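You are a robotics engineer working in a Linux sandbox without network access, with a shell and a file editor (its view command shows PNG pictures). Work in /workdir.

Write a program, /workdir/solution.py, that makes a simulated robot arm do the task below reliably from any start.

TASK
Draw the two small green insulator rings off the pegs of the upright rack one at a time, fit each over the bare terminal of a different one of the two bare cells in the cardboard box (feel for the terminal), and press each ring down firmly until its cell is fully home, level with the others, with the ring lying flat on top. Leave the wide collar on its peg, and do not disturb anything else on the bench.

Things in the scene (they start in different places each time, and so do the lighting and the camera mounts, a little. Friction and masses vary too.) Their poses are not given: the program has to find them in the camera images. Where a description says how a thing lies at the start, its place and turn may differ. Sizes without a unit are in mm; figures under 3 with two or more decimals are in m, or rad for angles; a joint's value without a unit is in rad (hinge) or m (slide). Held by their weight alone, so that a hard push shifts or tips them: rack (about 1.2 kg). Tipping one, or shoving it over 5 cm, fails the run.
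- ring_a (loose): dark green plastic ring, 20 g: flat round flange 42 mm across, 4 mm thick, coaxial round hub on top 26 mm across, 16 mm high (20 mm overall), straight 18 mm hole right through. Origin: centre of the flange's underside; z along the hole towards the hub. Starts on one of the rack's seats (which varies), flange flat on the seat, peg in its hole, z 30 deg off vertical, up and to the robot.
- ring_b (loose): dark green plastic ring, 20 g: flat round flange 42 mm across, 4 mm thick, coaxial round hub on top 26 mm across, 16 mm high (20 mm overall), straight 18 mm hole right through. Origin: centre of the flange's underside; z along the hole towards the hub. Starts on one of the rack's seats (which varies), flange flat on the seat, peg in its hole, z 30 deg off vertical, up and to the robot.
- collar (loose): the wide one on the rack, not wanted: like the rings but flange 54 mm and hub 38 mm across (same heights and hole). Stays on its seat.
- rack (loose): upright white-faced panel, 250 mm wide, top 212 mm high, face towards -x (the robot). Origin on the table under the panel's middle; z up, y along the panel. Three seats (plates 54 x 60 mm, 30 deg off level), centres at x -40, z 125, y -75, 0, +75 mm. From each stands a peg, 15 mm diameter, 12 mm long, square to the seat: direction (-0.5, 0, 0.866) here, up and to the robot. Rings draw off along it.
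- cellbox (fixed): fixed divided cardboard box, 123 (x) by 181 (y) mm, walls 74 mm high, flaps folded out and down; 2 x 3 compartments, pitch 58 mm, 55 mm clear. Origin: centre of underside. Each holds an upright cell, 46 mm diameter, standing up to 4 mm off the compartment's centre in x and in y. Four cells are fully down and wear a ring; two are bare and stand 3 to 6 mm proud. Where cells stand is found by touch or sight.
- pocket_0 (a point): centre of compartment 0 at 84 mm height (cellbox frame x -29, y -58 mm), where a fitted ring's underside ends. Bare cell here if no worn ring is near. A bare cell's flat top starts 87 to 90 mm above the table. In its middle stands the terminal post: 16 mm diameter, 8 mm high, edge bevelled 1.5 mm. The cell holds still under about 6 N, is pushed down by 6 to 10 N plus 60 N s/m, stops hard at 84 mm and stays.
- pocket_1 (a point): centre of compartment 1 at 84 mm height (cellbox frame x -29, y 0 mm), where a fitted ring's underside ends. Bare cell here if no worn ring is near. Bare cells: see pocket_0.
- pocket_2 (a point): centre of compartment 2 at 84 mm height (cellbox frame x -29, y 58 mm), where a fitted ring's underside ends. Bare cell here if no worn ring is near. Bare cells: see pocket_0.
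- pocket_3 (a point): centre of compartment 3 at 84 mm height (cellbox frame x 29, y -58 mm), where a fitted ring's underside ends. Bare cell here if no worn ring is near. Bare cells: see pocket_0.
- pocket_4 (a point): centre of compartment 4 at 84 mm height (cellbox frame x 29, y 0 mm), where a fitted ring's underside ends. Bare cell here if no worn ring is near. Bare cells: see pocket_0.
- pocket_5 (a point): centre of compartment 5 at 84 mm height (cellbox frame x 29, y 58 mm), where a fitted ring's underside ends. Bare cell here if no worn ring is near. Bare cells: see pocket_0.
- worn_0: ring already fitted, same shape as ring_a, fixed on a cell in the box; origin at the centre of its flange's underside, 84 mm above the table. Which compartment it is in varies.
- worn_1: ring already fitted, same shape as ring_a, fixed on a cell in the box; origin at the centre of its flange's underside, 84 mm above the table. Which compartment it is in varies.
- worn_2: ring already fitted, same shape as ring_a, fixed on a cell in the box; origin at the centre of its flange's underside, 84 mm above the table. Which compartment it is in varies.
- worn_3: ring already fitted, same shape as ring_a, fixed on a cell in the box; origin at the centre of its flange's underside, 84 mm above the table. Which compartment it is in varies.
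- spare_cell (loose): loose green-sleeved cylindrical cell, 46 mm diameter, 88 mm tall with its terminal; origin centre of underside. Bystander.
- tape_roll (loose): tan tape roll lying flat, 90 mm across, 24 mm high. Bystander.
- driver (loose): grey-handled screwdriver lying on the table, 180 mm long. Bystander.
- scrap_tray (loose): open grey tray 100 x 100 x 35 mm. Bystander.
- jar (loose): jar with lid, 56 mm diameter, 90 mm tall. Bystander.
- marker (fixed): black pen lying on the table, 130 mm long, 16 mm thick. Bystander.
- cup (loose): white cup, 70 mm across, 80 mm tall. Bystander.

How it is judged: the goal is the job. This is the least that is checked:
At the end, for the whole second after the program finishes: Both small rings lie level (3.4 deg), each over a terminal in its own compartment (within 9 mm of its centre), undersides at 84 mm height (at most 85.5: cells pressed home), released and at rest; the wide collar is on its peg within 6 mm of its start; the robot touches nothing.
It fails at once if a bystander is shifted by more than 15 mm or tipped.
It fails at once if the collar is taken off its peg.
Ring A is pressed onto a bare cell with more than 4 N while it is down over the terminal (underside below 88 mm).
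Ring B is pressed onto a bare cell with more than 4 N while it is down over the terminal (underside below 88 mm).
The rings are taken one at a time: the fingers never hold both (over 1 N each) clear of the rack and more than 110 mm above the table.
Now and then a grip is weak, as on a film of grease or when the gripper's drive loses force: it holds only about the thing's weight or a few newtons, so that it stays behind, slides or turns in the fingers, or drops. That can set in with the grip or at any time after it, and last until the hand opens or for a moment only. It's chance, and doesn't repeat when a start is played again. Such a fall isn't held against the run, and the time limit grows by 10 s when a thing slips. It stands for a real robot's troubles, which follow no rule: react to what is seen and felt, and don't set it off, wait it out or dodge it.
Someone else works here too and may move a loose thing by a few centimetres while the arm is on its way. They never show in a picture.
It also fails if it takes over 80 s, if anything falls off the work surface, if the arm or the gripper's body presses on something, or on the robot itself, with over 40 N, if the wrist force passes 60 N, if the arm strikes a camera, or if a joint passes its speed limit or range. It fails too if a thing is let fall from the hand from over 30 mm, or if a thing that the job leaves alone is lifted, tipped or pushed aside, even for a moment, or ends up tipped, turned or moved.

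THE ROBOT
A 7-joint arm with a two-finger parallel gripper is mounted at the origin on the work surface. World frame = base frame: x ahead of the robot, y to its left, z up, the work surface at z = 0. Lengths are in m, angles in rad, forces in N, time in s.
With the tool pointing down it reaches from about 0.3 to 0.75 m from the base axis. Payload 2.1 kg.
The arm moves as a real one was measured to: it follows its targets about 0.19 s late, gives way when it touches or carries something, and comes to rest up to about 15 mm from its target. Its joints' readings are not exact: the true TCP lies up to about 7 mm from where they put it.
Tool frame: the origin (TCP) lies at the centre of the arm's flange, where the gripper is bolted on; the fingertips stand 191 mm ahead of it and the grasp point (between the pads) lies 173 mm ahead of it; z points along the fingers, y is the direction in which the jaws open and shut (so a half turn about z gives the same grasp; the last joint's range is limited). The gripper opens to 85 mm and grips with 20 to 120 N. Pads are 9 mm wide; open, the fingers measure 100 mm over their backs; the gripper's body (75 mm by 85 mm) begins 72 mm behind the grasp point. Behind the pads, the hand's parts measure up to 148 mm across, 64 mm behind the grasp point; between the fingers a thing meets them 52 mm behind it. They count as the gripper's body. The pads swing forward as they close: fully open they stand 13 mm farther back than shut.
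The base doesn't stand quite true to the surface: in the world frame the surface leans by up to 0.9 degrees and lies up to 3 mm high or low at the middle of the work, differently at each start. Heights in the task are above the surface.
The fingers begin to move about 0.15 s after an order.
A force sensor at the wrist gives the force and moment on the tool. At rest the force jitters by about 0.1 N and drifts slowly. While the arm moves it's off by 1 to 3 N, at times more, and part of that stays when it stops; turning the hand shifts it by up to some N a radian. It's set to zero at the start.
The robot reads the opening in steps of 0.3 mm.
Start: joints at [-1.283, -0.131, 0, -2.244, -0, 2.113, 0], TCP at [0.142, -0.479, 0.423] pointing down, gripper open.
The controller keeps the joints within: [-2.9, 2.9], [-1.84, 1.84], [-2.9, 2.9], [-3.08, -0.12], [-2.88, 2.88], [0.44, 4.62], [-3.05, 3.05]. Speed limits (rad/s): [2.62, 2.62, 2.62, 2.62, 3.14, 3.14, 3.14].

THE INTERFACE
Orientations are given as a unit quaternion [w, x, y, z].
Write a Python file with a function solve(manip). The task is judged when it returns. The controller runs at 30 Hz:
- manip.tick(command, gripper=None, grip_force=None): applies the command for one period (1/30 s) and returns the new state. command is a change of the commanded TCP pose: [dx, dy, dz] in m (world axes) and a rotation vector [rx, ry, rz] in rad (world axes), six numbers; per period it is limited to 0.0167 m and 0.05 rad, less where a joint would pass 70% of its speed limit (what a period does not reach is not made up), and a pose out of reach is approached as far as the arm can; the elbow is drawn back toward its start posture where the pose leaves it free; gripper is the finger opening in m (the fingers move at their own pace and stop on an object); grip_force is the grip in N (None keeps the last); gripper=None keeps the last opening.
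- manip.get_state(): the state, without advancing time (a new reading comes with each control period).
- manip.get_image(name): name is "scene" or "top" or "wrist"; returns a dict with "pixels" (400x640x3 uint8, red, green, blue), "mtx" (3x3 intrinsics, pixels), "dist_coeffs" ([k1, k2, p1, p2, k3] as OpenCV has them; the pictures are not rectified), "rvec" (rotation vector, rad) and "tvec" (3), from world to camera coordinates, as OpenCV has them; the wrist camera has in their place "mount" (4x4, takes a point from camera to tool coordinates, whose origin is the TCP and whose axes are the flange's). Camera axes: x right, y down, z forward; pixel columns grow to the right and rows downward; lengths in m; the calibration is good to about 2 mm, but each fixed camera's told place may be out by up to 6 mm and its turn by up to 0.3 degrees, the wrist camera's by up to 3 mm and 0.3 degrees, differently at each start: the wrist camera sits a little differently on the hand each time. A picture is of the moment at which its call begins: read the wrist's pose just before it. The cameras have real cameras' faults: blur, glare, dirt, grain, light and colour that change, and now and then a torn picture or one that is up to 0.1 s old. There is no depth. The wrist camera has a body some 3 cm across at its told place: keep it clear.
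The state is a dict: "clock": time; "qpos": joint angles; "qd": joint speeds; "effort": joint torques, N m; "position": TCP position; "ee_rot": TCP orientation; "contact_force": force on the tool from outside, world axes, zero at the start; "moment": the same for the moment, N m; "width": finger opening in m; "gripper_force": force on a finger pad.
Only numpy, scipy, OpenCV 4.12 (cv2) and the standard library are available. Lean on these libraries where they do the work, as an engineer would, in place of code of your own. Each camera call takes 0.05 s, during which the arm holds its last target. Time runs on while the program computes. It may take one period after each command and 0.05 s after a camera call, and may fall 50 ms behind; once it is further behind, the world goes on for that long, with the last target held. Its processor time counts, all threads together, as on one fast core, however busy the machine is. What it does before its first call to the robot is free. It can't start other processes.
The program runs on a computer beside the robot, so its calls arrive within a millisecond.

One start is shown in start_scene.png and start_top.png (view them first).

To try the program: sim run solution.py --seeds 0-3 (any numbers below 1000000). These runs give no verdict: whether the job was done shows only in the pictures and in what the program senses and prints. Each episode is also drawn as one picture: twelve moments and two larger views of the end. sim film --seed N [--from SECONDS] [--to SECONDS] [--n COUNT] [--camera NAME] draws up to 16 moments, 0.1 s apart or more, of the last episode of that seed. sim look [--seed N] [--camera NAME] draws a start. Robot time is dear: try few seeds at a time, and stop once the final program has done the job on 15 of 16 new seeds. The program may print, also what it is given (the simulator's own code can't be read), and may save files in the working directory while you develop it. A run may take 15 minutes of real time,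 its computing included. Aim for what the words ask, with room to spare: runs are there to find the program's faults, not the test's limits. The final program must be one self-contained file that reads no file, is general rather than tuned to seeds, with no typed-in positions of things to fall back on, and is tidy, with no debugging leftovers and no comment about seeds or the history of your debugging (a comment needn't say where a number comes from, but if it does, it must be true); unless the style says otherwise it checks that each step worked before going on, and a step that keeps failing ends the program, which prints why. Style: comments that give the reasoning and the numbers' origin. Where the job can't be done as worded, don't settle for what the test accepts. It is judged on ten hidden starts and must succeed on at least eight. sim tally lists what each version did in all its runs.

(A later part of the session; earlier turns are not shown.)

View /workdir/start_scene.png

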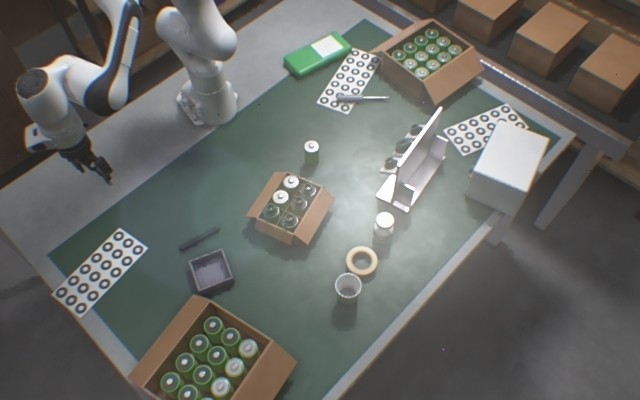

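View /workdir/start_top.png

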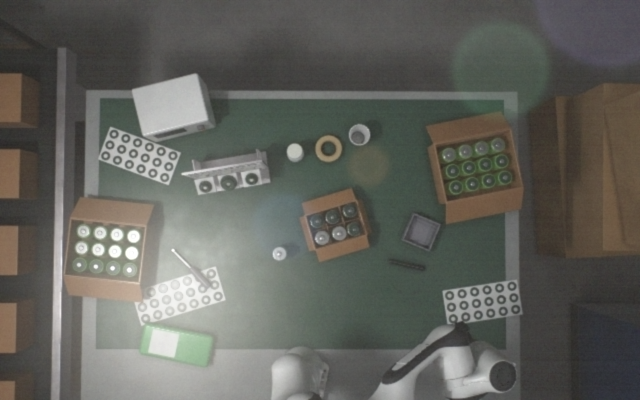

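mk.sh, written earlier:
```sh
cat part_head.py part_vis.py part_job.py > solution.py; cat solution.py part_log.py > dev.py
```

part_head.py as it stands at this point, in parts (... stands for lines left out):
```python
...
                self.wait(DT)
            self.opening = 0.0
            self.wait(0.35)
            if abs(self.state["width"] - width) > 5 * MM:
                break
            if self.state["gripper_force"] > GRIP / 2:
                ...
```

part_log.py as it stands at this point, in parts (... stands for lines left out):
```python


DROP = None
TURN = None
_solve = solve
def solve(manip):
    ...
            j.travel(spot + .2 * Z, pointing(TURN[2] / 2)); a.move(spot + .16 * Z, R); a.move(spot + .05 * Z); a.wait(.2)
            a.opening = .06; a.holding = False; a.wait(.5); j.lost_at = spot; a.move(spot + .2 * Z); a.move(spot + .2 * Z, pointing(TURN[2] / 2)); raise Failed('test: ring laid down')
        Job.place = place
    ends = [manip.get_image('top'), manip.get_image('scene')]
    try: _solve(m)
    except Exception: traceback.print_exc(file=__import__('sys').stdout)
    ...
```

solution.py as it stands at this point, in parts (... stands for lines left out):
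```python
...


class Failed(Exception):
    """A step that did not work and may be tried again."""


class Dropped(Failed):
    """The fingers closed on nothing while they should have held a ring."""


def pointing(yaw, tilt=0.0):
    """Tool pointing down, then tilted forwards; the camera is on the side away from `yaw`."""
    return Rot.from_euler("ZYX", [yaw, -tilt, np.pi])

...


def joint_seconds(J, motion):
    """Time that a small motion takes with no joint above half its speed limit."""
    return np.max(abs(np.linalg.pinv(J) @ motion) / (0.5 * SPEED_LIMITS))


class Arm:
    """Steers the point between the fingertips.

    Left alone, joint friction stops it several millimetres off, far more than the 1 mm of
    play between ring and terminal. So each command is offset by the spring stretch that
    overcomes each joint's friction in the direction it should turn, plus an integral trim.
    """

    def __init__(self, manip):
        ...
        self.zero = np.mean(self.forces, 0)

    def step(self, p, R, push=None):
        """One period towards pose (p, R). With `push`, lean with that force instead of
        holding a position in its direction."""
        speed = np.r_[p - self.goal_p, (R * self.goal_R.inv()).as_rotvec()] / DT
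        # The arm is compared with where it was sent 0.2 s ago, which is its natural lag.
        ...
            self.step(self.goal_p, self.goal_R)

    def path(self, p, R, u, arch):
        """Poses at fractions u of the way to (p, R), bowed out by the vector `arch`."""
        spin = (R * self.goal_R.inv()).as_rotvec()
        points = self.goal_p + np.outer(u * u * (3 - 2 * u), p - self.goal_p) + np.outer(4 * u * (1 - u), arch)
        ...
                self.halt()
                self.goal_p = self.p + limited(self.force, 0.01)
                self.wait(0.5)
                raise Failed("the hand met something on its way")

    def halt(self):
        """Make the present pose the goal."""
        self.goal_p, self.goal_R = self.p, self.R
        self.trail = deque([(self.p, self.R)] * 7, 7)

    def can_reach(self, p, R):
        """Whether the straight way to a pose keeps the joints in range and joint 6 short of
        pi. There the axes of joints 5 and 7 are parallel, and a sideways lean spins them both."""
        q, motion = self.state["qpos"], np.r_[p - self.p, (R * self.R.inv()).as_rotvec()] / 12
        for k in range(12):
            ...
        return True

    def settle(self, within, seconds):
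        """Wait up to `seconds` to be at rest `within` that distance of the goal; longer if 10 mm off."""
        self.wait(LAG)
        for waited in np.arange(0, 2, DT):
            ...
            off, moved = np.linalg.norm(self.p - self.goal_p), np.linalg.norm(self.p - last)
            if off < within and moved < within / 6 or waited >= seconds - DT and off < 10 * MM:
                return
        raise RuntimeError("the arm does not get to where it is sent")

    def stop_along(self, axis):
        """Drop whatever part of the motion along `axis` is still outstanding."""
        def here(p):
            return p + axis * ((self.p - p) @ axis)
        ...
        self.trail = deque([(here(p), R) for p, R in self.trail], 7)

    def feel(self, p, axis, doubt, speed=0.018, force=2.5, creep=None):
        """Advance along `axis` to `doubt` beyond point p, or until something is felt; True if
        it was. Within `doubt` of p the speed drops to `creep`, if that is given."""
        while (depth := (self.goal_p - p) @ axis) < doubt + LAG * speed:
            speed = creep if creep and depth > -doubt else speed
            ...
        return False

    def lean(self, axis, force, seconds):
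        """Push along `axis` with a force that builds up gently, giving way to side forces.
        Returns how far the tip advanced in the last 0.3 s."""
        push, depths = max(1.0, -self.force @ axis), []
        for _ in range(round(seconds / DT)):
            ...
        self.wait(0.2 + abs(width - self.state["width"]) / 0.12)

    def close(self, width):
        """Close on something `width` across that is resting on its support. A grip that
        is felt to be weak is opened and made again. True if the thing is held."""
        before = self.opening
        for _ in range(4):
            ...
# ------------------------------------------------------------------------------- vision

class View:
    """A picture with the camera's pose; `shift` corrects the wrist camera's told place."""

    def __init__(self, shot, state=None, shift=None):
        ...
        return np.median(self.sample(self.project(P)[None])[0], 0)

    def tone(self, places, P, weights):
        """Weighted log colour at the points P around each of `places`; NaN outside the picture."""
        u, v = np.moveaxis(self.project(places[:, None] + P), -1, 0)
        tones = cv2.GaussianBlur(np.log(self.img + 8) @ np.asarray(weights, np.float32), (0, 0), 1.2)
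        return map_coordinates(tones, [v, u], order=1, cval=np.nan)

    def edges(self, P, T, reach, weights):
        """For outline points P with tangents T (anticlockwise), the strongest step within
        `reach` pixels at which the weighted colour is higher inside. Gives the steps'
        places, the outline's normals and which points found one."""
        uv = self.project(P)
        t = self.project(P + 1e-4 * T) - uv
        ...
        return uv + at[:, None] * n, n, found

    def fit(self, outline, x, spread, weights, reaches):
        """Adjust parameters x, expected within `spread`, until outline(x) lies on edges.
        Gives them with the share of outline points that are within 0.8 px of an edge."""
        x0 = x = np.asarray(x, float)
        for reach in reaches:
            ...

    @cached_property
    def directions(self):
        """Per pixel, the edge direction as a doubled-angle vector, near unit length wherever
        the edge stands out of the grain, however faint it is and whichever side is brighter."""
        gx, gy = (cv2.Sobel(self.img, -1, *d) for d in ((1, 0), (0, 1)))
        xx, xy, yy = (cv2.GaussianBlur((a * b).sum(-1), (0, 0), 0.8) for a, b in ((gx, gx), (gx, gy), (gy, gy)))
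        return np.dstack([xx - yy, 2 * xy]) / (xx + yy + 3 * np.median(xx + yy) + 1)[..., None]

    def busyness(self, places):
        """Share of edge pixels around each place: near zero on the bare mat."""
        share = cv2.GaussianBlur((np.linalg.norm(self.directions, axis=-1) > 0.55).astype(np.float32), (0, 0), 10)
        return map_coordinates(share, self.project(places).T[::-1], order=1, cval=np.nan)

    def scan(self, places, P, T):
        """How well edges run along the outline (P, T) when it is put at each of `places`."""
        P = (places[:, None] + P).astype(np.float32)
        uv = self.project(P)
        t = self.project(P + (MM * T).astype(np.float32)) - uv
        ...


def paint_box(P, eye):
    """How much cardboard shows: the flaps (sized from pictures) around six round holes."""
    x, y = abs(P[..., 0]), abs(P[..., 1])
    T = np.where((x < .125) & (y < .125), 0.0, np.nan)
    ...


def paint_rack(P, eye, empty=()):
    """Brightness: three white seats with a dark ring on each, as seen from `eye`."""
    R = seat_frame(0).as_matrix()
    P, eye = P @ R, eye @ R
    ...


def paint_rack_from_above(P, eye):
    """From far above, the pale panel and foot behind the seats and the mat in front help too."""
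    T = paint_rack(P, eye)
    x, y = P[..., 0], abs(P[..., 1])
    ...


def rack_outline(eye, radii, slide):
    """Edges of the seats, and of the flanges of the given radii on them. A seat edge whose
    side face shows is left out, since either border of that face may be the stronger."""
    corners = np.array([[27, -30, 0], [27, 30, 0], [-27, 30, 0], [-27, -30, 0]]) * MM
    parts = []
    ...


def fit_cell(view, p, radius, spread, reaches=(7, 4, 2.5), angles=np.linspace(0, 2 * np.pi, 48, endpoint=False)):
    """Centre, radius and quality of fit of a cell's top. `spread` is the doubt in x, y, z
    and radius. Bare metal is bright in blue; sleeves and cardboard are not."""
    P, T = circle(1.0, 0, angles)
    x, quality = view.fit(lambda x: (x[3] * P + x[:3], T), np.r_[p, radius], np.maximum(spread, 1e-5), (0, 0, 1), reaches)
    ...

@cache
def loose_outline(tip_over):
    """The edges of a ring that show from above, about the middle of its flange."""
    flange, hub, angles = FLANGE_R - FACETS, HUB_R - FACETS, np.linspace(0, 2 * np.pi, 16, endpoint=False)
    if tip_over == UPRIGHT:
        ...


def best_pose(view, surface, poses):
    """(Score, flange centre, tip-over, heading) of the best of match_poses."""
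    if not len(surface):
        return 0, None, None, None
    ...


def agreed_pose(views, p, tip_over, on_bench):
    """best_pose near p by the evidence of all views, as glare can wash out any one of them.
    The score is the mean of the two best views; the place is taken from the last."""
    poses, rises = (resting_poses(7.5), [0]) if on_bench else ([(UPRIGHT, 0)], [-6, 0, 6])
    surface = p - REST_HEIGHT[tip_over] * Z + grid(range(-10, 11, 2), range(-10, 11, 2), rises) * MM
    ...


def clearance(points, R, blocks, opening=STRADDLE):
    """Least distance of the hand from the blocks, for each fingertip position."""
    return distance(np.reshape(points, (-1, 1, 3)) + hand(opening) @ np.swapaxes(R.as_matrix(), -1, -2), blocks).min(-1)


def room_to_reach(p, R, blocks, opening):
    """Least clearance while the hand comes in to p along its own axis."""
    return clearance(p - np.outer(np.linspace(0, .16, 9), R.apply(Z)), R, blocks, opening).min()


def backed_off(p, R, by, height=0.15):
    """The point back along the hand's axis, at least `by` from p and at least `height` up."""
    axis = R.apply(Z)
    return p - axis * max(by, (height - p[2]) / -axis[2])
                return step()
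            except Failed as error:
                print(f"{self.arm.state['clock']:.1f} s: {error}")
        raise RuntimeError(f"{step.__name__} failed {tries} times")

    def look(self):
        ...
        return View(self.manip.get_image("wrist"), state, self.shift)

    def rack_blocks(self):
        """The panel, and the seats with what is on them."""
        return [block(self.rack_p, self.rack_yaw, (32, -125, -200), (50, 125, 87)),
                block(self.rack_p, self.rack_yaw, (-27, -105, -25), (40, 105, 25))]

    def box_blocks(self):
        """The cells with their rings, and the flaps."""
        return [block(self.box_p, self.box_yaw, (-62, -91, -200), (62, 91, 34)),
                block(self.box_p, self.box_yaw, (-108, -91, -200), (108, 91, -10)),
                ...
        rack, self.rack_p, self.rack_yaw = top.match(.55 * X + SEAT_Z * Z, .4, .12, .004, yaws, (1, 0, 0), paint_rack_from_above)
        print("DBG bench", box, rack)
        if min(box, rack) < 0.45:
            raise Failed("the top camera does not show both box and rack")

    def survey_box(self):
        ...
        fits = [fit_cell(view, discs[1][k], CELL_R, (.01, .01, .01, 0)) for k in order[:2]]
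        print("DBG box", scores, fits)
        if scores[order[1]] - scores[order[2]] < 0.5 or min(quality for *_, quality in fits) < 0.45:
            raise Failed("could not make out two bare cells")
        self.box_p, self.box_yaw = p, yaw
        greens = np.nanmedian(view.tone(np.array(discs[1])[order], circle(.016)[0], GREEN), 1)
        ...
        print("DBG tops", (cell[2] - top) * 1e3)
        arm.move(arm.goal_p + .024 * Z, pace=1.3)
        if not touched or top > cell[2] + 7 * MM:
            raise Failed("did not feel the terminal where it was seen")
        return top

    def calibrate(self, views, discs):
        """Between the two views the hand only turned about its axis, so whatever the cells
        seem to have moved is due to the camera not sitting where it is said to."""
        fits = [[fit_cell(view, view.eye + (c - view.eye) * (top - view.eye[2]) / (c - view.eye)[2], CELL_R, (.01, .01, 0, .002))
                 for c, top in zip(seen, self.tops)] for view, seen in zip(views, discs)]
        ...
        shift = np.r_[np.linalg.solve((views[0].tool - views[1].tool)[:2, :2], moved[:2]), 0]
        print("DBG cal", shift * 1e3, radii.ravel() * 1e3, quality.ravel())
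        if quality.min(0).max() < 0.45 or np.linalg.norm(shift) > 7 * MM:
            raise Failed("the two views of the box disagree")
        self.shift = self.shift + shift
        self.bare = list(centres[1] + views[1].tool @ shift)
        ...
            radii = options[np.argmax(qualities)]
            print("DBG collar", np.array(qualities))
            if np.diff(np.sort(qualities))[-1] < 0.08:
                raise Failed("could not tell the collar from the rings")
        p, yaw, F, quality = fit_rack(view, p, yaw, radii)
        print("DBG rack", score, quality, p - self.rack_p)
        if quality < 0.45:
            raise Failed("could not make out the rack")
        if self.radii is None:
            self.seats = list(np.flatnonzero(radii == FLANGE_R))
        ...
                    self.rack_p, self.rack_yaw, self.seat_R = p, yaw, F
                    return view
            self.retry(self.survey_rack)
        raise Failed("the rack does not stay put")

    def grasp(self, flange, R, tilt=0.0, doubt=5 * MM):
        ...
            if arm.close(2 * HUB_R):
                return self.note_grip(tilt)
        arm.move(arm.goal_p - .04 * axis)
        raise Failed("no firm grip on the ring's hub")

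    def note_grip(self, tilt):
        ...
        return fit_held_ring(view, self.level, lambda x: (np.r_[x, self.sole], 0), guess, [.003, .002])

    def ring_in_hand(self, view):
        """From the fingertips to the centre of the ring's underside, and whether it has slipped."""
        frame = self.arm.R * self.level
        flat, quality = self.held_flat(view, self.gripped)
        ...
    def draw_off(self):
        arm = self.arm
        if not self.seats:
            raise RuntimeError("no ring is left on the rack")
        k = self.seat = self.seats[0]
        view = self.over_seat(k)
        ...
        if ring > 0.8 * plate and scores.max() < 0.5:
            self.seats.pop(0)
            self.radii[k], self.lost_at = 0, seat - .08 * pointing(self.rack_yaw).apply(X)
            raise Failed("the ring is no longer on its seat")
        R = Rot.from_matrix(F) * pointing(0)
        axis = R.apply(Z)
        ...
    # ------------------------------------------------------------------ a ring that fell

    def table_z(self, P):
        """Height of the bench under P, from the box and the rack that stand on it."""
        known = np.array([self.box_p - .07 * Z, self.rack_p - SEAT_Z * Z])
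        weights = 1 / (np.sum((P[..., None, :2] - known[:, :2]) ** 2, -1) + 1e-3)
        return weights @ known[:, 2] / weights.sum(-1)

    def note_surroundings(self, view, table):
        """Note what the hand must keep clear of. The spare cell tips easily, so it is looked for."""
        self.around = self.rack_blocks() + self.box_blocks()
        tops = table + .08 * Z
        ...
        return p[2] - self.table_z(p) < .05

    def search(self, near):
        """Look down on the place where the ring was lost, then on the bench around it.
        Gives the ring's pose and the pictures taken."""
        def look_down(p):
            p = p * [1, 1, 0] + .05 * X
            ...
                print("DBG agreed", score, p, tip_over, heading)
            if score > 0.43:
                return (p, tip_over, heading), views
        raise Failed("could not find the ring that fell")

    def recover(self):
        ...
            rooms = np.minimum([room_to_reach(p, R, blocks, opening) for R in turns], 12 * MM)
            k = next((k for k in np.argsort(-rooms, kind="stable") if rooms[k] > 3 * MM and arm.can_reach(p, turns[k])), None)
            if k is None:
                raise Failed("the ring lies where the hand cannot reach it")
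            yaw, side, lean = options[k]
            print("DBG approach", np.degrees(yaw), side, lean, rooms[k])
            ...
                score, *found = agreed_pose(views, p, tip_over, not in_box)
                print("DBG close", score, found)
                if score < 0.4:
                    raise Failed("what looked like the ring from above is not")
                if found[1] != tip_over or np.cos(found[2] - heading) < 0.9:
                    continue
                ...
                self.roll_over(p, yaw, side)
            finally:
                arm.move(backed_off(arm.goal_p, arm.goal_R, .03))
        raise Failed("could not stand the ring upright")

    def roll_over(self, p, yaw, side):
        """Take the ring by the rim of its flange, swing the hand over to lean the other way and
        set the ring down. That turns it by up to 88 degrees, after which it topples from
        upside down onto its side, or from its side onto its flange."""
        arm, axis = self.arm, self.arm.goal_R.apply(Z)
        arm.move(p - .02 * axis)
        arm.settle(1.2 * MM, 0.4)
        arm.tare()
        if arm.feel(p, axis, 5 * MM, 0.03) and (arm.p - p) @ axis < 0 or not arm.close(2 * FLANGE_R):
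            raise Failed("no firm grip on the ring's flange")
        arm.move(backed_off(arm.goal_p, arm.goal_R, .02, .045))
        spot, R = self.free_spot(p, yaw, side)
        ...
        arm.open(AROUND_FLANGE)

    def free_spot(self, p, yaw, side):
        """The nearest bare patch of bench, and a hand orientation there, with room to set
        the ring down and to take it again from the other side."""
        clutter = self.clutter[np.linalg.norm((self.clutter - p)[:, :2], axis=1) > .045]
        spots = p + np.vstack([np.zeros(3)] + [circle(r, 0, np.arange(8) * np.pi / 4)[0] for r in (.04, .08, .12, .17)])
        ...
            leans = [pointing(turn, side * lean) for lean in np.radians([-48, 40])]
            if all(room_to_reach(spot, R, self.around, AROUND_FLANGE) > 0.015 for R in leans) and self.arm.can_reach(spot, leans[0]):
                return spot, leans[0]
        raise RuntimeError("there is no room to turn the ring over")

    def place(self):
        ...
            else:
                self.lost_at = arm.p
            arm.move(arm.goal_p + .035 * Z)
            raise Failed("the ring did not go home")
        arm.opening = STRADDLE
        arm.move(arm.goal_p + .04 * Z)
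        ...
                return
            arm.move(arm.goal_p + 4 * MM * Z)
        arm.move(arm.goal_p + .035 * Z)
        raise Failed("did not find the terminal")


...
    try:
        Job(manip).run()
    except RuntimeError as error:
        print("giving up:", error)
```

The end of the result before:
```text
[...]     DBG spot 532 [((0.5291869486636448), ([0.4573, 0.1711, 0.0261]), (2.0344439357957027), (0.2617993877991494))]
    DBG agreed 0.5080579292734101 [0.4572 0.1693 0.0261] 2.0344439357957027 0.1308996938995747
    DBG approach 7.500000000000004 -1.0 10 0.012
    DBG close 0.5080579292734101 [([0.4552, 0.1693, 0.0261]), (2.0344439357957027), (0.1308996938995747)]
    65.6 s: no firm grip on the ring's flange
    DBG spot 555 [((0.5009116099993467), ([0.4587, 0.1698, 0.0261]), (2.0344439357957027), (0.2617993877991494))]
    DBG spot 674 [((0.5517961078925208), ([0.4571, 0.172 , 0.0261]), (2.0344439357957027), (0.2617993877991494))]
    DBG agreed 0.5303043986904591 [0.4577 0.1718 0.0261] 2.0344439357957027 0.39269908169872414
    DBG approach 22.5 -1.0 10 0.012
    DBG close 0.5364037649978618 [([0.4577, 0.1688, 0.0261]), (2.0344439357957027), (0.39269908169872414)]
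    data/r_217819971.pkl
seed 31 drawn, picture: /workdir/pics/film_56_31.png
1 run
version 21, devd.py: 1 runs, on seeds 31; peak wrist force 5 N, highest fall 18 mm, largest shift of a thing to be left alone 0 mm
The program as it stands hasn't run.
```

```bash
cd /workdir && python3 - <<'E'
import pickle,numpy as np
from scipy.spatial.transform import Rotation as Rot
np.set_printoptions(precision=1,suppress=True,linewidth=220)
for f,a,b in (('data/r_217819971.pkl',35.4,37.6),('data/r_217568864.pkl',36.2,37.2)):
  L=pickle.load(open(f,'rb'))['log']; print()
  for i,s in enumerate(L):
    if a<s['clock']<b and i%2==0:
        R=Rot.from_quat(s['ee_rot'],scalar_first=True); p=s['position']+R.apply([0,0,.191])
        print('%.2f'%s['clock'],(p*1e3),s['contact_force'],'%.1f %.0f'%(s['width']*1e3,s['gripper_force']),s['g'])
E
```

```text

35.47 [454.4 176.7  44.2] [-0.7  0.5  0.2] 55.9 0 0.056
35.53 [454.1 176.6  42.4] [-0.4 -0.3  1.2] 55.9 0 0.056
35.60 [453.6 176.5  40.2] [-0.7 -0.3  0.1] 55.9 0 0.056
35.67 [453.  176.3  37.7] [-0.6 -0.8  0. ] 55.9 0 0.056
35.73 [452.6 176.1  35.4] [-0.9 -0.2 -0.4] 55.9 0 0.056
35.80 [452.2 175.9  33.2] [-1.1  0.2 -0.4] 55.9 0 0.056
35.87 [452.  175.8  31.1] [-0.6  0.  -0. ] 55.9 0 0.056
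35.93 [451.7 175.7  29.1] [-0.9  0.2 -0.2] 55.9 0 0.056
36.00 [451.4 175.7  27.1] [-0.7  0.9 -0.1] 55.9 0 0.056
36.07 [451.1 175.6  25.2] [-1.4  0.6 -0.4] 55.9 0 0.056
36.13 [450.7 175.6  23.2] [-0.9  0.6 -0. ] 55.9 0 0.056
36.20 [450.4 175.5  21.2] [-0.4  0.5 -0.3] 55.9 0 0.056
36.27 [450.1 175.4  19.2] [-1.1  0.3 -0.2] 55.9 0 0.046
36.33 [449.6 175.2  17.4] [-0.7 -0.1 -0.3] 55.9 0 0.046
36.40 [448.8 174.9  16.1] [-0.5 -0.1 -0.5] 54.5 0 0.044000000000000004
36.47 [448.5 174.8  15.4] [-0.9 -0.2  0.1] 46.4 0 0.042
36.53 [449.  174.9  15. ] [-0.8  0.   0.1] 44.5 0 0.04
36.60 [449.4 175.2  15. ] [-0.7  0.2 -0.1] 42.3 0 0.038000000000000006
36.67 [449.5 175.3  15.2] [-1.  -0.   0.2] 40.3 7 0.0
36.73 [449.5 175.3  15.3] [-1.1 -0.3  2. ] 38.6 22 0.0
36.80 [449.6 175.4  15.5] [-1.2 -0.3  2.2] 37.0 39 0.0
36.87 [449.7 175.4  15.6] [-1.  -0.2  2.4] 37.0 39 0.0
36.93 [449.8 175.5  15.6] [-1.2 -0.2  2.3] 37.0 39 0.0
37.00 [449.8 175.5  15.6] [-1.1 -0.2  2.4] 37.0 39 0.056
37.07 [449.8 175.5  15.6] [-1.1 -0.4  2.3] 37.0 39 0.056
37.13 [449.8 175.5  15.5] [-0.6 -0.1  0.3] 42.8 0 0.056
37.20 [449.8 175.5  15.3] [-0.5 -0.   0.3] 52.8 0 0.056
37.27 [449.5 175.4  15.1] [-0.9 -0.1 -0.4] 55.9 0 0.056
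37.33 [449.4 175.4  15.1] [-0.6 -0.2  0.1] 55.9 0 0.056
37.40 [449.4 175.5  15.1] [-0.5 -0.1  0.1] 55.9 0 0.056
37.47 [449.5 175.6  15.2] [-0.6 -0.2 -0.2] 55.9 0 0.056
37.53 [449.8 175.7  15.8] [-1.  -0.2 -1.1] 55.9 0 0.056

36.22 [449.3 173.3  23.3] [-0.7  0.3 -0.6] 55.9 0 0.056
36.28 [448.6 172.7  21.5] [-0.9 -0.2 -0.1] 55.9 0 0.056
36.35 [447.9 172.2  19.7] [-0.9  0.4 -0.2] 55.9 0 0.056
36.42 [447.3 171.6  17.9] [-0.5  0.3  0.1] 55.9 0 0.046
36.48 [446.4 171.1  16.7] [-1.2 -0.5 -0.3] 55.9 0 0.045000000000000005
36.55 [446.2 171.   16.4] [-0.6 -0.1  0.1] 50.0 0 0.043000000000000003
36.62 [446.2 171.   15.9] [-0.6  0.2  0.1] 45.3 0 0.041
36.68 [446.4 171.1  15.2] [-0.9  0.   0. ] 43.4 0 0.039
36.75 [446.1 171.   15.1] [-0.4 -0.6  0.4] 41.4 2 0.0
36.82 [446.1 171.   15.3] [-0.9  0.2  1.4] 39.5 16 0.0
36.88 [446.4 171.1  15.4] [-1.4 -0.1  2.6] 37.8 40 0.0
36.95 [446.5 171.1  15.5] [-0.7 -0.   3. ] 37.3 39 0.0
37.02 [446.5 171.1  15.6] [-0.6 -0.4  1.6] 37.3 40 0.0
37.08 [446.5 171.1  15.6] [-0.6 -0.1  1.7] 37.3 40 0.0
37.15 [446.5 171.1  15.6] [-0.6 -0.   1.6] 37.3 40 0.0
```

```bash
cd /workdir && sed -i 's/if abs(self.state\["width"\] - width) > 5 \* MM:/if not width - 8 * MM < self.state["width"] < width + 3 * MM:/' part_head.py && sh mk.sh; sed 's/^TURN = None/TURN = (.49,.14,1.5,-1.33)/' dev.py > devd.py; sim run devd.py --seeds 31 | grep -vE "DBG (bench|box|collar|rack|hover|tops|cal|cellB|loose)" | sed 's/np.float..//g; s/array//g'; sim tally | tail -2
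```

```text
seed 31: ran (79.4 s, 0.87 s of it while the program computed)
  peaks (forces smoothed over 0.04 s; joint_speed as a share of its limit): {'wrist_N': 18.27, 'joint_speed': 0.59}
  printed:
    DBG seat 0.4597767 0.5243002343298296 [-1. -1.  2.]
    DBG touch True [0.4758 0.2762 0.1631]
    DBG gripped [-1.883   0.4778] 0.8333333333333334
    28.7 s: test: ring laid down
    DBG spot 714 [((0.492485845398053), ([0.4534, 0.1778, 0.0261]), (2.0344439357957027), (0.5235987755982988))]
    DBG spot 659 [((0.5660354416598095), ([0.4513, 0.1782, 0.0261]), (2.0344439357957027), (0.5235987755982988))]
    DBG agreed 0.5242823696559397 [0.4504 0.1788 0.0261] 2.0344439357957027 0.5235987755982988
    DBG approach 29.999999999999993 -1.0 10 0.012
    DBG close 0.5165045185870683 [([0.4514, 0.1758, 0.0261]), (2.0344439357957027), (0.5235987755982988)]
    DBG spot 473 [((0.7024256177000479), ([0.3986, 0.2339, 0.0084]), 0.0, 0)]
    DBG approach 0.0 1 0 0.012
    DBG close 0.6319506311281919 [([0.3946, 0.2329, 0.0084]), 0.0, 0]
    DBG touch True [ 0.0265 -0.1007  4.3669]
    DBG gripped [1.2192 0.6477] 0.4074074074074074
    DBG flat [1.7403 0.3217] 0.6296296296296297 0.04488161228126975
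    DBG down [ 0.2175 -0.0397  0.4279] [-1.2394  0.2336  3.3262]
    DBG pressed -6.7113384939343215 [-0.6394  0.1161 16.8899] True
    DBG seat 0.44660607 0.5114573657928365 [-1. -1.  2.]
    DBG touch True [-0.1351 -0.1255 -0.4335]
    67.8 s: weak grip, gripping again
    DBG gripped [-2.1867  0.3962] 0.7962962962962963
    DBG flat [-1.9772  0.4581] 0.7592592592592593 0.0009055944995318479
    DBG down [ 0.2353 -0.0856  0.911 ] [-0.7827  0.2861  3.3803]
    DBG pressed -5.488239431004654 [-1.0196  0.3284 16.9805] True
    data/r_217964540.pkl
seed 31 drawn, picture: /workdir/pics/film_57_31.png
1 run
version 22, devd.py: 1 runs, on seeds 31; peak wrist force 18 N, highest fall 15 mm, largest shift of a thing to be left alone 1 mm
The program as it stands hasn't run.
```

```bash
cd /workdir && python3 - <<'E'
s=open('part_log.py').read()
s=s.replace("TURN = None\n","TURN = None\nINVERT = False\nSTALE = None\n",1)
s=s.replace("    ends = [manip","""    if INVERT:
        r0 = Job.roll_over
        def ro(j, p, yaw, side): Job.roll_over = r0; print('test: inverting'); r0(j, p, yaw, -side)
        Job.roll_over = ro
    if STALE is not None:
        o0 = Job.over_seat
        def ov(j, k): Job.over_seat = o0; j.rack_p = j.rack_p + STALE; return o0(j, k)
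        Job.over_seat = ov
    ends = [manip""",1)
open('part_log.py','w').write(s)
E
sh mk.sh; sed 's/^TURN = None/TURN = (.49,.14,1.5,-1.33)/; s/^INVERT = False/INVERT = True/' dev.py > devd.py;  sed 's/^STALE = None/STALE = [.02,.03,0]/; s/^DROP = None/DROP = [3.1]/' dev.py > deve.py
(sim run devd.py --seeds 31 | grep -vE "DBG (bench|box|collar|rack|hover|tops|cal|cellB|loose)" | sed 's/np.float..//g; s/array//g'); (sim run deve.py --seeds 33 | grep -vE "DBG (bench|box|collar|tops|cal|cellB|loose)" | sed 's/np.float..//g; s/array//g'); sim tally | tail -3
```

```text
seed 31: stopped at 90.00 s: out of time (90.0 s, 1.98 s of it while the program computed)
  peaks (forces smoothed over 0.04 s; joint_speed as a share of its limit): {'wrist_N': 4.81, 'joint_speed': 0.68}
  printed:
    DBG seat 0.45800695 0.5365552402178507 [-2. -0.  2.]
    DBG touch True [0.4223 0.3174 0.2045]
    DBG gripped [-0.8547  0.458 ] 0.7962962962962963
    19.5 s: the grip weakened, so the ring was put back on its peg
    DBG seat 0.4833464 0.5250236029232211 [-1. -1.  2.]
    DBG touch True [-0.1187 -0.2217  0.2327]
    DBG gripped [-2.137  0.527] 0.8518518518518519
    35.7 s: test: ring laid down
    DBG spot 736 [((0.36870334483722556), ([0.4554, 0.1958, 0.0262]), (2.0344439357957027), (5.759586531581287))]
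    DBG spot 243 [((0.21895037896963523), ([0.4453, 0.0831, 0.0261]), (2.0344439357957027), (1.3089969389957472))]
    DBG spot 595 [((0.49921798845565146), ([0.4511, 0.1992, 0.0262]), (2.0344439357957027), (5.759586531581287))]
    DBG spot 608 [((0.4485458708412666), ([0.4553, 0.1949, 0.0262]), (2.0344439357957027), (5.759586531581287))]
    DBG agreed 0.4682946935458025 [0.4551 0.1952 0.0262] 2.0344439357957027 5.759586531581287
    DBG approach -30.000000000000018 -1.0 10 0.012
    DBG close 0.4682946935458025 [([0.4531, 0.1962, 0.0262]), (2.0344439357957027), (5.759586531581287)]
    test: inverting
    DBG spot 672 [((0.7835753392613916), ([0.4503, 0.2122, 0.0245]), 3.141592653589793, 0)]
    DBG approach -14.999999999999998 1 40 0.012
    DBG close 0.5649221397692342 [([0.4433, 0.2132, 0.0245]), 3.141592653589793, 0]
    DBG spot 681 [((0.507753062013025), ([0.4265, 0.2072, 0.0262]), (2.0344439357957027), (4.974188368183839))]
    DBG spot 578 [((0.48570632218565446), ([0.4254, 0.2043, 0.0262]), (2.0344439357957027), (4.974188368183839))]
    DBG agreed 0.514771569604246 [0.4265 0.2052 0.0262] 2.0344439357957027 5.105088062083414
    DBG approach -67.49999999999997 -1.0 40 0.012
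    DBG close 0.514771569604246 [([0.4245, 0.2032, 0.0262]), (2.0344439357957027), (5.105088062083414)]
    DBG spot 554 [((0.7277511084079152), ([0.4257, 0.2042, 0.0085]), 0.0, 0)]
    DBG approach 0.0 1 0 0.012
    data/r_218139125.pkl
seed 31 drawn, picture: /workdir/pics/film_58_31.png
1 run
seed 33: ran (59.43 s, 0.85 s of it while the program computed)
  peaks (forces smoothed over 0.04 s; joint_speed as a share of its limit): {'wrist_N': 18.03, 'joint_speed': 0.37}
  printed:
    DBG rack 0.5546575740654373 0.8362068965517241 [0.0079 0.0059 0.0027]
    DBG hover 0.17672413793103448 [-7.357  -4.2278  5.0973]
    DBG hover 0.14655172413793102 [-3.6703 -3.5429  5.0233]
    DBG rack 0.3922921360595893 0.7964285714285714 [-0.0202 -0.0295 -0.0005]
    DBG hover 0.75 [ 2.2662 -1.742   0.9319]
    DBG seat 0.23619282 0.7542652974034286 [-2.  0.  2.]
    DBG touch True [-0.0381 -0.0748 -0.327 ]
    DBG gripped [-0.858  -0.3237] 0.8148148148148148
    24.7 s: the ring slipped out of the fingers
    DBG spot 716 [((0.21602076264699316), ([ 0.4443, -0.3674,  0.024 ]), (2.0344439357957027), (4.1887902047863905)), ((0.011951870206444998), ([ 0.5644, -0.3413,  0.1033]), 0.0, 0)]
    DBG spot 833 [((0.7187131162184955), ([ 0.3476, -0.1072,  0.006 ]), 0.0, 0), ((0.21632219394885266), ([ 0.5397, -0.165 ,  0.0933]), 0.0, 0)]
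    DBG approach 0.0 1 0 0.012
    DBG close 0.7226937726524556 [([ 0.3436, -0.1062,  0.006 ]), 0.0, 0]
    DBG touch True [ 0.1376 -0.2079  0.2633]
    DBG gripped [0.8244 0.3585] 0.5370370370370371
    DBG flat [ 0.8154 -0.1554] 0.6111111111111112 -0.008577360383337474
    DBG down [ 0.5621 -0.1691  0.5024] [-1.4882  0.5615  3.8067]
    DBG pressed -5.042214447741722 [-0.4853 -0.0776 16.9379] True
    DBG hover 0.6927083333333334 [-2.5813  1.5338 -1.83  ]
    DBG seat 0.2990417 0.7272095895062345 [-2.  0.  2.]
    DBG touch True [ 0.0171 -0.2724 -1.1077]
    DBG gripped [-0.3368 -0.3671] 0.8703703703703703
    DBG flat [-0.2884 -0.1781] 0.7962962962962963 0.0018687960520278111
    DBG down [ 0.0969 -0.0021  0.4034] [0.0991 0.4744 2.5962]
    DBG pressed -5.7096597215300635 [-0.3793  0.2709 17.1028] True
    data/r_218241785.pkl
seed 33 drawn, picture: /workdir/pics/film_59_33.png
1 run
version 23, devd.py: 1 runs, on seeds 31; peak wrist force 5 N, highest fall 11 mm, largest shift of a thing to be left alone 1 mm
version 24, deve.py: 1 runs, on seeds 33; peak wrist force 18 N, highest fall 35 mm, largest shift of a thing to be left alone 1 mm
The program as it stands hasn't run.
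```

```bash
cd /workdir && cat > v23.py <<'E'
from solution import *
import pickle,glob
np.set_printoptions(precision=1,suppress=True,linewidth=200)
for f in sorted(glob.glob('data/r_*.pkl'))[-34:]:
    I=pickle.load(open(f,'rb'))['ims']; out=[]
    for a,b in zip(I,I[1:]):
        if a[0]=='wrist' and a[1]['contact_force'][2]>12 and b[1]['clock']-a[1]['clock']<2:
            va,vb=View(a[2],a[1],a[3]),View(b[2],b[1],b[3]); c=va.tip-FLANGE_H*Z
            s,p,*_=best_pose(vb,c+grid(range(-6,7),range(-6,7),[0])*MM,[(UPRIGHT,0)])
            out.append('%.2f %s'%(s,(p-c)[:2]*1e3))
    # negative: the bare cell seen with the ring in hand / from the survey
    if out: print(f[7:-4],out)
E
python3 v23.py
```

```text
215631176 ['0.77 [ 0. -2.]', '0.73 [ 0. -1.]']
215790648 ['0.79 [0. 0.]', '0.81 [ 1. -1.]']
215792639 ['0.78 [ 1. -1.]', '0.80 [ 2. -2.]']
215794080 ['0.74 [ 1. -2.]', '0.68 [ 1. -2.]']
215883206 ['0.83 [ 3. -2.]', '0.80 [2. 0.]']
215998182 ['0.64 [1. 0.]', '0.70 [ 1. -1.]']
216000669 ['0.81 [ 3. -1.]', '0.82 [ 3. -2.]']
216004028 ['0.76 [0. 1.]', '0.81 [ 0. -1.]']
216007603 ['0.76 [2. 2.]', '0.76 [5. 0.]']
216066877 ['0.57 [3. 0.]', '0.71 [ 2. -1.]']
216067139 ['0.46 [ 2. -2.]', '0.46 [ 1. -1.]']
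216187367 ['0.75 [ 3. -1.]', '0.80 [ 2. -1.]']
216449031 ['0.62 [ 2. -2.]', '0.65 [ 1. -2.]']
216456276 ['0.72 [3. 0.]', '0.80 [1. 1.]']
216516659 ['0.72 [-6.  2.]', '0.66 [1. 0.]']
216645233 ['0.78 [4. 0.]', '0.82 [ 0. -1.]']
216645690 ['0.59 [ 2. -1.]', '0.66 [ 1. -2.]']
216656210 ['0.64 [3. 0.]', '0.69 [ 2. -1.]']
216811086 ['0.77 [2. 1.]', '0.72 [2. 0.]']
216999855 ['0.73 [0. 0.]', '0.71 [-1.  0.]']
217229355 ['0.66 [ 3. -2.]', '0.61 [-1. -1.]']
217964540 ['0.67 [ 3. -2.]', '0.62 [ 0. -1.]']
218241785 ['0.76 [ 1. -1.]', '0.72 [1. 0.]']
```

```bash
cd /workdir && mkdir -p old && cp part_*.py solution.py old/ && cat > part_head.py <<'E'
"""Take the two insulator rings off the rack and press them onto the two bare cells.

1. The top camera gives the rough places of box and rack.
2. The wrist camera finds the bare cells, and the shut fingers feel how high they stand.
3. Each ring is gripped by its hub, drawn off its peg and carried to a cell. There one
   picture shows both ring and cell, so errors of arm and camera mount mostly cancel.
4. The ring is felt down over the terminal and pressed home with the fingertips on its flange.

A ring that slides in the fingers is measured again; one that falls is looked for and picked up.
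"""
from collections import deque
from functools import cache, cached_property
from itertools import product

import cv2
import numpy as np
from scipy.ndimage import map_coordinates
from scipy.optimize import least_squares
from scipy.spatial.transform import Rotation as Rot

MM = 1e-3
X, Y, Z = np.eye(3)

# From the task description.
DT = 1 / 30
LAG = 0.2  # the arm's 0.19 s, in whole periods
TIP = 191 * MM * Z
FLANGE_R, FLANGE_H, HUB_R, HOLE_R, RING_H = np.array([21, 4, 13, 9, 20]) * MM
COLLAR_R, CELL_R, POST_H, PEG_H = np.array([27, 23, 8, 12]) * MM
SEAT_TILT, SEAT_Z = np.radians(30), 125 * MM
SEATS = np.outer([-75, 0, 75], Y) * MM
POCKETS = np.array([[x, y, 0] for x in (-29, 29) for y in (-58, 0, 58)]) * MM
HOME_Z, PROUD_Z = 84 * MM, 88.5 * MM  # a cell's top when home, and on average when bare

BOX_Z = 70 * MM  # the box is located at the level of its flaps, just under the walls' 74 mm
FACETS = 0.55 * MM  # in pictures the rings' outlines measure this much under the nominal radii

# A loose ring rests in one of three ways; on its side it lies on the rims of flange and hub.
UPRIGHT, ON_SIDE, INVERTED = 0.0, np.pi / 2 + np.arctan2(FLANGE_R - HUB_R, RING_H - FLANGE_H), np.pi
REST_HEIGHT = {UPRIGHT: 2 * MM, ON_SIDE: 19.7 * MM, INVERTED: 18 * MM}  # of the flange's middle

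# Colour weights. Green is dark in red and blue; cardboard is redder than anything near it.
RED, GREEN, BLUE = (1, 0, 0), (0, 1, 0), (0, 0, 1)
GREENNESS, BROWNNESS = (-1, 1, 0), (1, -1, 0)

GRIP = 40  # N; a pad force under half of it is taken as a weak grip
PRESS = 17  # N; well over the 10 N that the stiffest cell needs, well under the wrist's 60 N
STRADDLE = 36 * MM  # clears the 26 mm hub while the fingertips still land on the 42 mm flange
AROUND_FLANGE = 56 * MM
GOOD_FIT = 0.45  # right fits mostly have 0.6 to 0.9 of their outline on edges, wrong ones under 0.3


class Failed(Exception):
    """A step that did not work and may be tried again."""


class Dropped(Failed):
    """The fingers closed on nothing while they should have held a ring."""


class GaveUp(Exception):
    """There is no safe way to go on."""


def pointing(yaw, tilt=0.0):
    """Tool pointing down, then tilted forwards; the camera is on the side away from `yaw`."""
    return Rot.from_euler("ZYX", [yaw, -tilt, np.pi])


def across(v, axis):
    return v - (v @ axis) * axis


def limited(v, size):
    return v * min(1.0, size / (np.linalg.norm(v) + 1e-12))


def apart(a, b):
    """Distance in plan view."""
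    return np.linalg.norm((a - b)[..., :2], axis=-1)


def grid(xs, ys, zs):
    return np.stack(np.meshgrid(xs, ys, zs, indexing="ij"), -1).reshape(-1, 3)


def square(reach, step=1, levels=(0,)):
    """Grid around the origin; the arguments are in millimetres."""
    return grid(range(-reach, reach + 1, step), range(-reach, reach + 1, step), levels) * MM


def circle(r, z=0.0, angles=48):
    """Points and anticlockwise tangents, at the given angles or at that many all round."""
    if np.isscalar(angles):
        angles = np.arange(angles) * 2 * np.pi / angles
    c, s = np.cos(angles), np.sin(angles)
    return np.c_[r * c, r * s, z + 0 * c], np.c_[-s, c, 0 * c]


def joined(parts):
    return [np.vstack(column) for column in zip(*parts)]


# ---------------------------------------------------------------------------------- arm

# Length, offset and twist (in quarter turns) of each link: a Franka arm's, which reproduce the reported TCP.
LINKS = [(0, .333, 0), (0, 0, -1), (0, .316, 1), (.0825, 0, 1), (-.0825, .384, -1), (0, 0, 1), (.088, .107, 1)]
# The arm acts as joint springs plus a spring at the flange, against dry friction in each
# joint. These figures agree with logged torques and motion.
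JOINT_SPRING = np.diag([40, 30, 50, 25, 35, 25, 10.0])
FLANGE_SPRING = np.diag([400, 400, 400, 15, 15, 15.0])
FRICTION = np.array([0.25, 1.1, 0.45, 0.8, 0.85, 0.75, 0.38])
ELBOW_PULL = 0.7 * np.array([0, 1, 1, 1, 1, 1, 0])  # 1/s; the controller's pull towards the start posture
# The controller's limits; the ranges less a margin for the springs' stretch.
SPEED_LIMITS = np.array([2.62, 2.62, 2.62, 2.62, 3.14, 3.14, 3.14])
JOINT_LOW = np.array([-2.9, -1.84, -2.9, -3.08, -2.88, 0.44, -3.05]) + 0.06
JOINT_HIGH = np.array([2.9, 1.84, 2.9, -0.12, 2.88, 4.62, 3.05]) - 0.06
FINGER_SPEED = 0.12  # m/s; the opening's reading changes a little faster than this


def jacobians(q, *points):
    T, axes, origins = np.eye(4), [], []
    for (a, d, sa), angle in zip(LINKS, q):
        c, s, ca = np.cos(angle), np.sin(angle), 1 - abs(sa)
        T = T @ [[c, -s, 0, a], [s * ca, c * ca, -sa, -sa * d], [s * sa, c * sa, ca, ca * d], [0, 0, 0, 1]]
        axes.append(T[:3, 2])
        origins.append(T[:3, 3])
    return [np.hstack([np.cross(axes, p - np.array(origins)), axes]).T for p in points]


def joint_seconds(J, motion):
    """Time that a small motion takes with no joint above half its speed limit."""
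    return np.max(abs(np.linalg.pinv(J) @ motion) / (0.5 * SPEED_LIMITS))


def ease(u):
    return u * u * (3 - 2 * u)


class Arm:
    """Steers the point between the fingertips.

    Left alone, joint friction stops it several millimetres off, far more than the 1 mm of
    play between ring and terminal. So each command is offset by the spring stretch that
    overcomes each joint's friction in the direction it should turn, plus an integral trim.
    """

    def __init__(self, manip):
        self.manip = manip
        self._read(manip.get_state())
        self.posture = self.state["qpos"].copy()
        self.sent_p, self.sent_R = self.state["position"].copy(), self.R
        self.halt()
        self.trim = np.zeros(6)
        self.forces = deque([np.zeros(3)], 6)
        self.zero = np.zeros(3)
        self.opening, self.holding, self.weakened = None, False, False

    def _read(self, state):
        self.state = state
        self.R = Rot.from_quat(state["ee_rot"], scalar_first=True)
        self.p = state["position"] + self.R.apply(TIP)

    def report(self, message):
        print(f"{self.state['clock']:.1f} s: {message}")

    @property
    def force(self):
        return np.mean(list(self.forces)[-2:], 0) - self.zero

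    @property
    def firm(self):
        return self.state["gripper_force"] > GRIP / 2

    def tare(self):
        self.zero = np.mean(self.forces, 0)

    def halt(self):
        """Make the present pose the goal."""
        self.goal_p, self.goal_R = self.p, self.R
        self.trail = deque([(self.p, self.R)] * 7, 7)

    def step(self, p, R, push=None):
        """One period towards pose (p, R). With `push`, lean with that force instead of
        holding a position in its direction."""
        speed = np.r_[p - self.goal_p, (R * self.goal_R.inv()).as_rotvec()] / DT
        # The arm is compared with where it was sent about one LAG ago.
        due_p, due_R = self.trail[1]
        due_v = (self.trail[2][0] - self.trail[0][0]) / (2 * DT)
        q = self.state["qpos"]
        J, J_flange = jacobians(q, self.p, self.state["position"])
        error = np.r_[due_p - self.p, (due_R * self.R.inv()).as_rotvec()]
        error_v = due_v - J[:3] @ self.state["qd"]
        torque = np.zeros(7)
        if push is not None:
            axis = push / np.linalg.norm(push)
            p = p + axis * ((self.p - p) @ axis)
            error[:3], error_v = across(error[:3], axis), across(error_v, axis)
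            speed[:3] = across(speed[:3], axis)
            self.trim[:3] = across(self.trim[:3], axis)
            torque = J[:3].T @ push
        self.goal_p, self.goal_R = p, R
        self.trail.append((p, R))

        error[:3] += 0.08 * error_v
        J_inv = np.linalg.pinv(J)
        turn = J_inv @ (speed + error * np.repeat([5.0, 0.7], 3))
        turn += (np.eye(7) - J_inv @ J) @ (ELBOW_PULL * (self.posture - q))
        torque += FRICTION * np.tanh(turn / 0.004)
        offset = J @ np.linalg.solve(JOINT_SPRING + J_flange.T @ FLANGE_SPRING @ J_flange, torque)

        # Feedback fades out at speed, where the error is mostly lag and would only wind up the trim.
        slow = 1 / (1 + (np.linalg.norm(p - due_p) / 0.01) ** 2)
        error = np.r_[limited(error[:3], 0.004), limited(error[3:], 0.02)]
        self.trim += slow * error * np.repeat([3.0, 0.3], 3) * DT
        self.trim[:3] = limited(self.trim[:3], 0.03)
        offset += self.trim
        offset[:3] += slow * (0.2 * error[:3] + 0.055 * error_v)
        send_R = Rot.from_rotvec(offset[3:]) * R
        self._send(p + offset[:3] - send_R.apply(TIP), send_R, J_flange)

        self.weakened = self.holding and (self.weakened or not self.firm)
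        if self.holding and self.state["width"] < HUB_R:
            self.holding = False
            raise Dropped("the ring slipped out of the fingers")

    def _send(self, p, R, J):
        """Command the flange towards (p, R). What the controller cuts off a command is lost
        for good, so this stays within its step, range and speed limits and catches up later."""
        motion = np.r_[limited(p - self.sent_p, 0.0165), limited((R * self.sent_R.inv()).as_rotvec(), 0.049)]
        ahead = self.state["qpos"] + LAG * self.state["qd"]
        motion = J @ np.clip(np.linalg.pinv(J) @ motion, np.minimum(JOINT_LOW - ahead, 0),
                             np.maximum(JOINT_HIGH - ahead, 0))
        motion /= max(1.0, joint_seconds(J, motion) / DT, np.linalg.norm(motion[:3]) / 0.0166,
                      np.linalg.norm(motion[3:]) / 0.0495)
        self.sent_p, self.sent_R = self.sent_p + motion[:3], Rot.from_rotvec(motion[3:]) * self.sent_R
        self._read(self.manip.tick(motion, self.opening, GRIP))
        self.forces.append(self.state["contact_force"])

    def wait(self, seconds):
        for _ in range(round(seconds / DT)):
            self.step(self.goal_p, self.goal_R)

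    def path(self, p, R, u, arch):
        """Poses at fractions u of the way to (p, R), bowed out by the vector `arch`."""
        spin = (R * self.goal_R.inv()).as_rotvec()
        points = self.goal_p + np.outer(ease(u), p - self.goal_p) + np.outer(4 * u * (1 - u), arch)
        return points, Rot.from_rotvec(np.outer(ease(u), spin)) * self.goal_R

    def move(self, p, R=None, arch=np.zeros(3), pace=1.0):
        """Move through free space; back off and fail if anything is in the way."""
        R = self.goal_R if R is None else R
        length = np.linalg.norm(p - self.goal_p) + np.linalg.norm(arch)
        spin = (R * self.goal_R.inv()).as_rotvec()
        seconds = max(0.2, 2.4 * np.sqrt(length), 4.6 * length, 1.5 * np.linalg.norm(spin)) / pace
        # At its fastest the path runs at 1.8 times its mean speed.
        J, = jacobians(self.state["qpos"], self.p)
        seconds = max(seconds, 1.8 * joint_seconds(J, np.r_[p - self.goal_p, spin]))
        t = np.linspace(0, 1, round(seconds / DT) + 1)[1:]
        for pose in zip(*self.path(p, R, 0.6 * t + 0.4 * ease(t), arch)):
            self.step(*pose)
            # Moving alone makes the sensor read up to about 4 N.
            if np.linalg.norm(self.force) > 12:
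                self.halt()
                self.goal_p = self.p + limited(self.force, 10 * MM)
                self.wait(0.5)
                raise Failed("the hand met something on its way")

    def can_reach(self, p, R):
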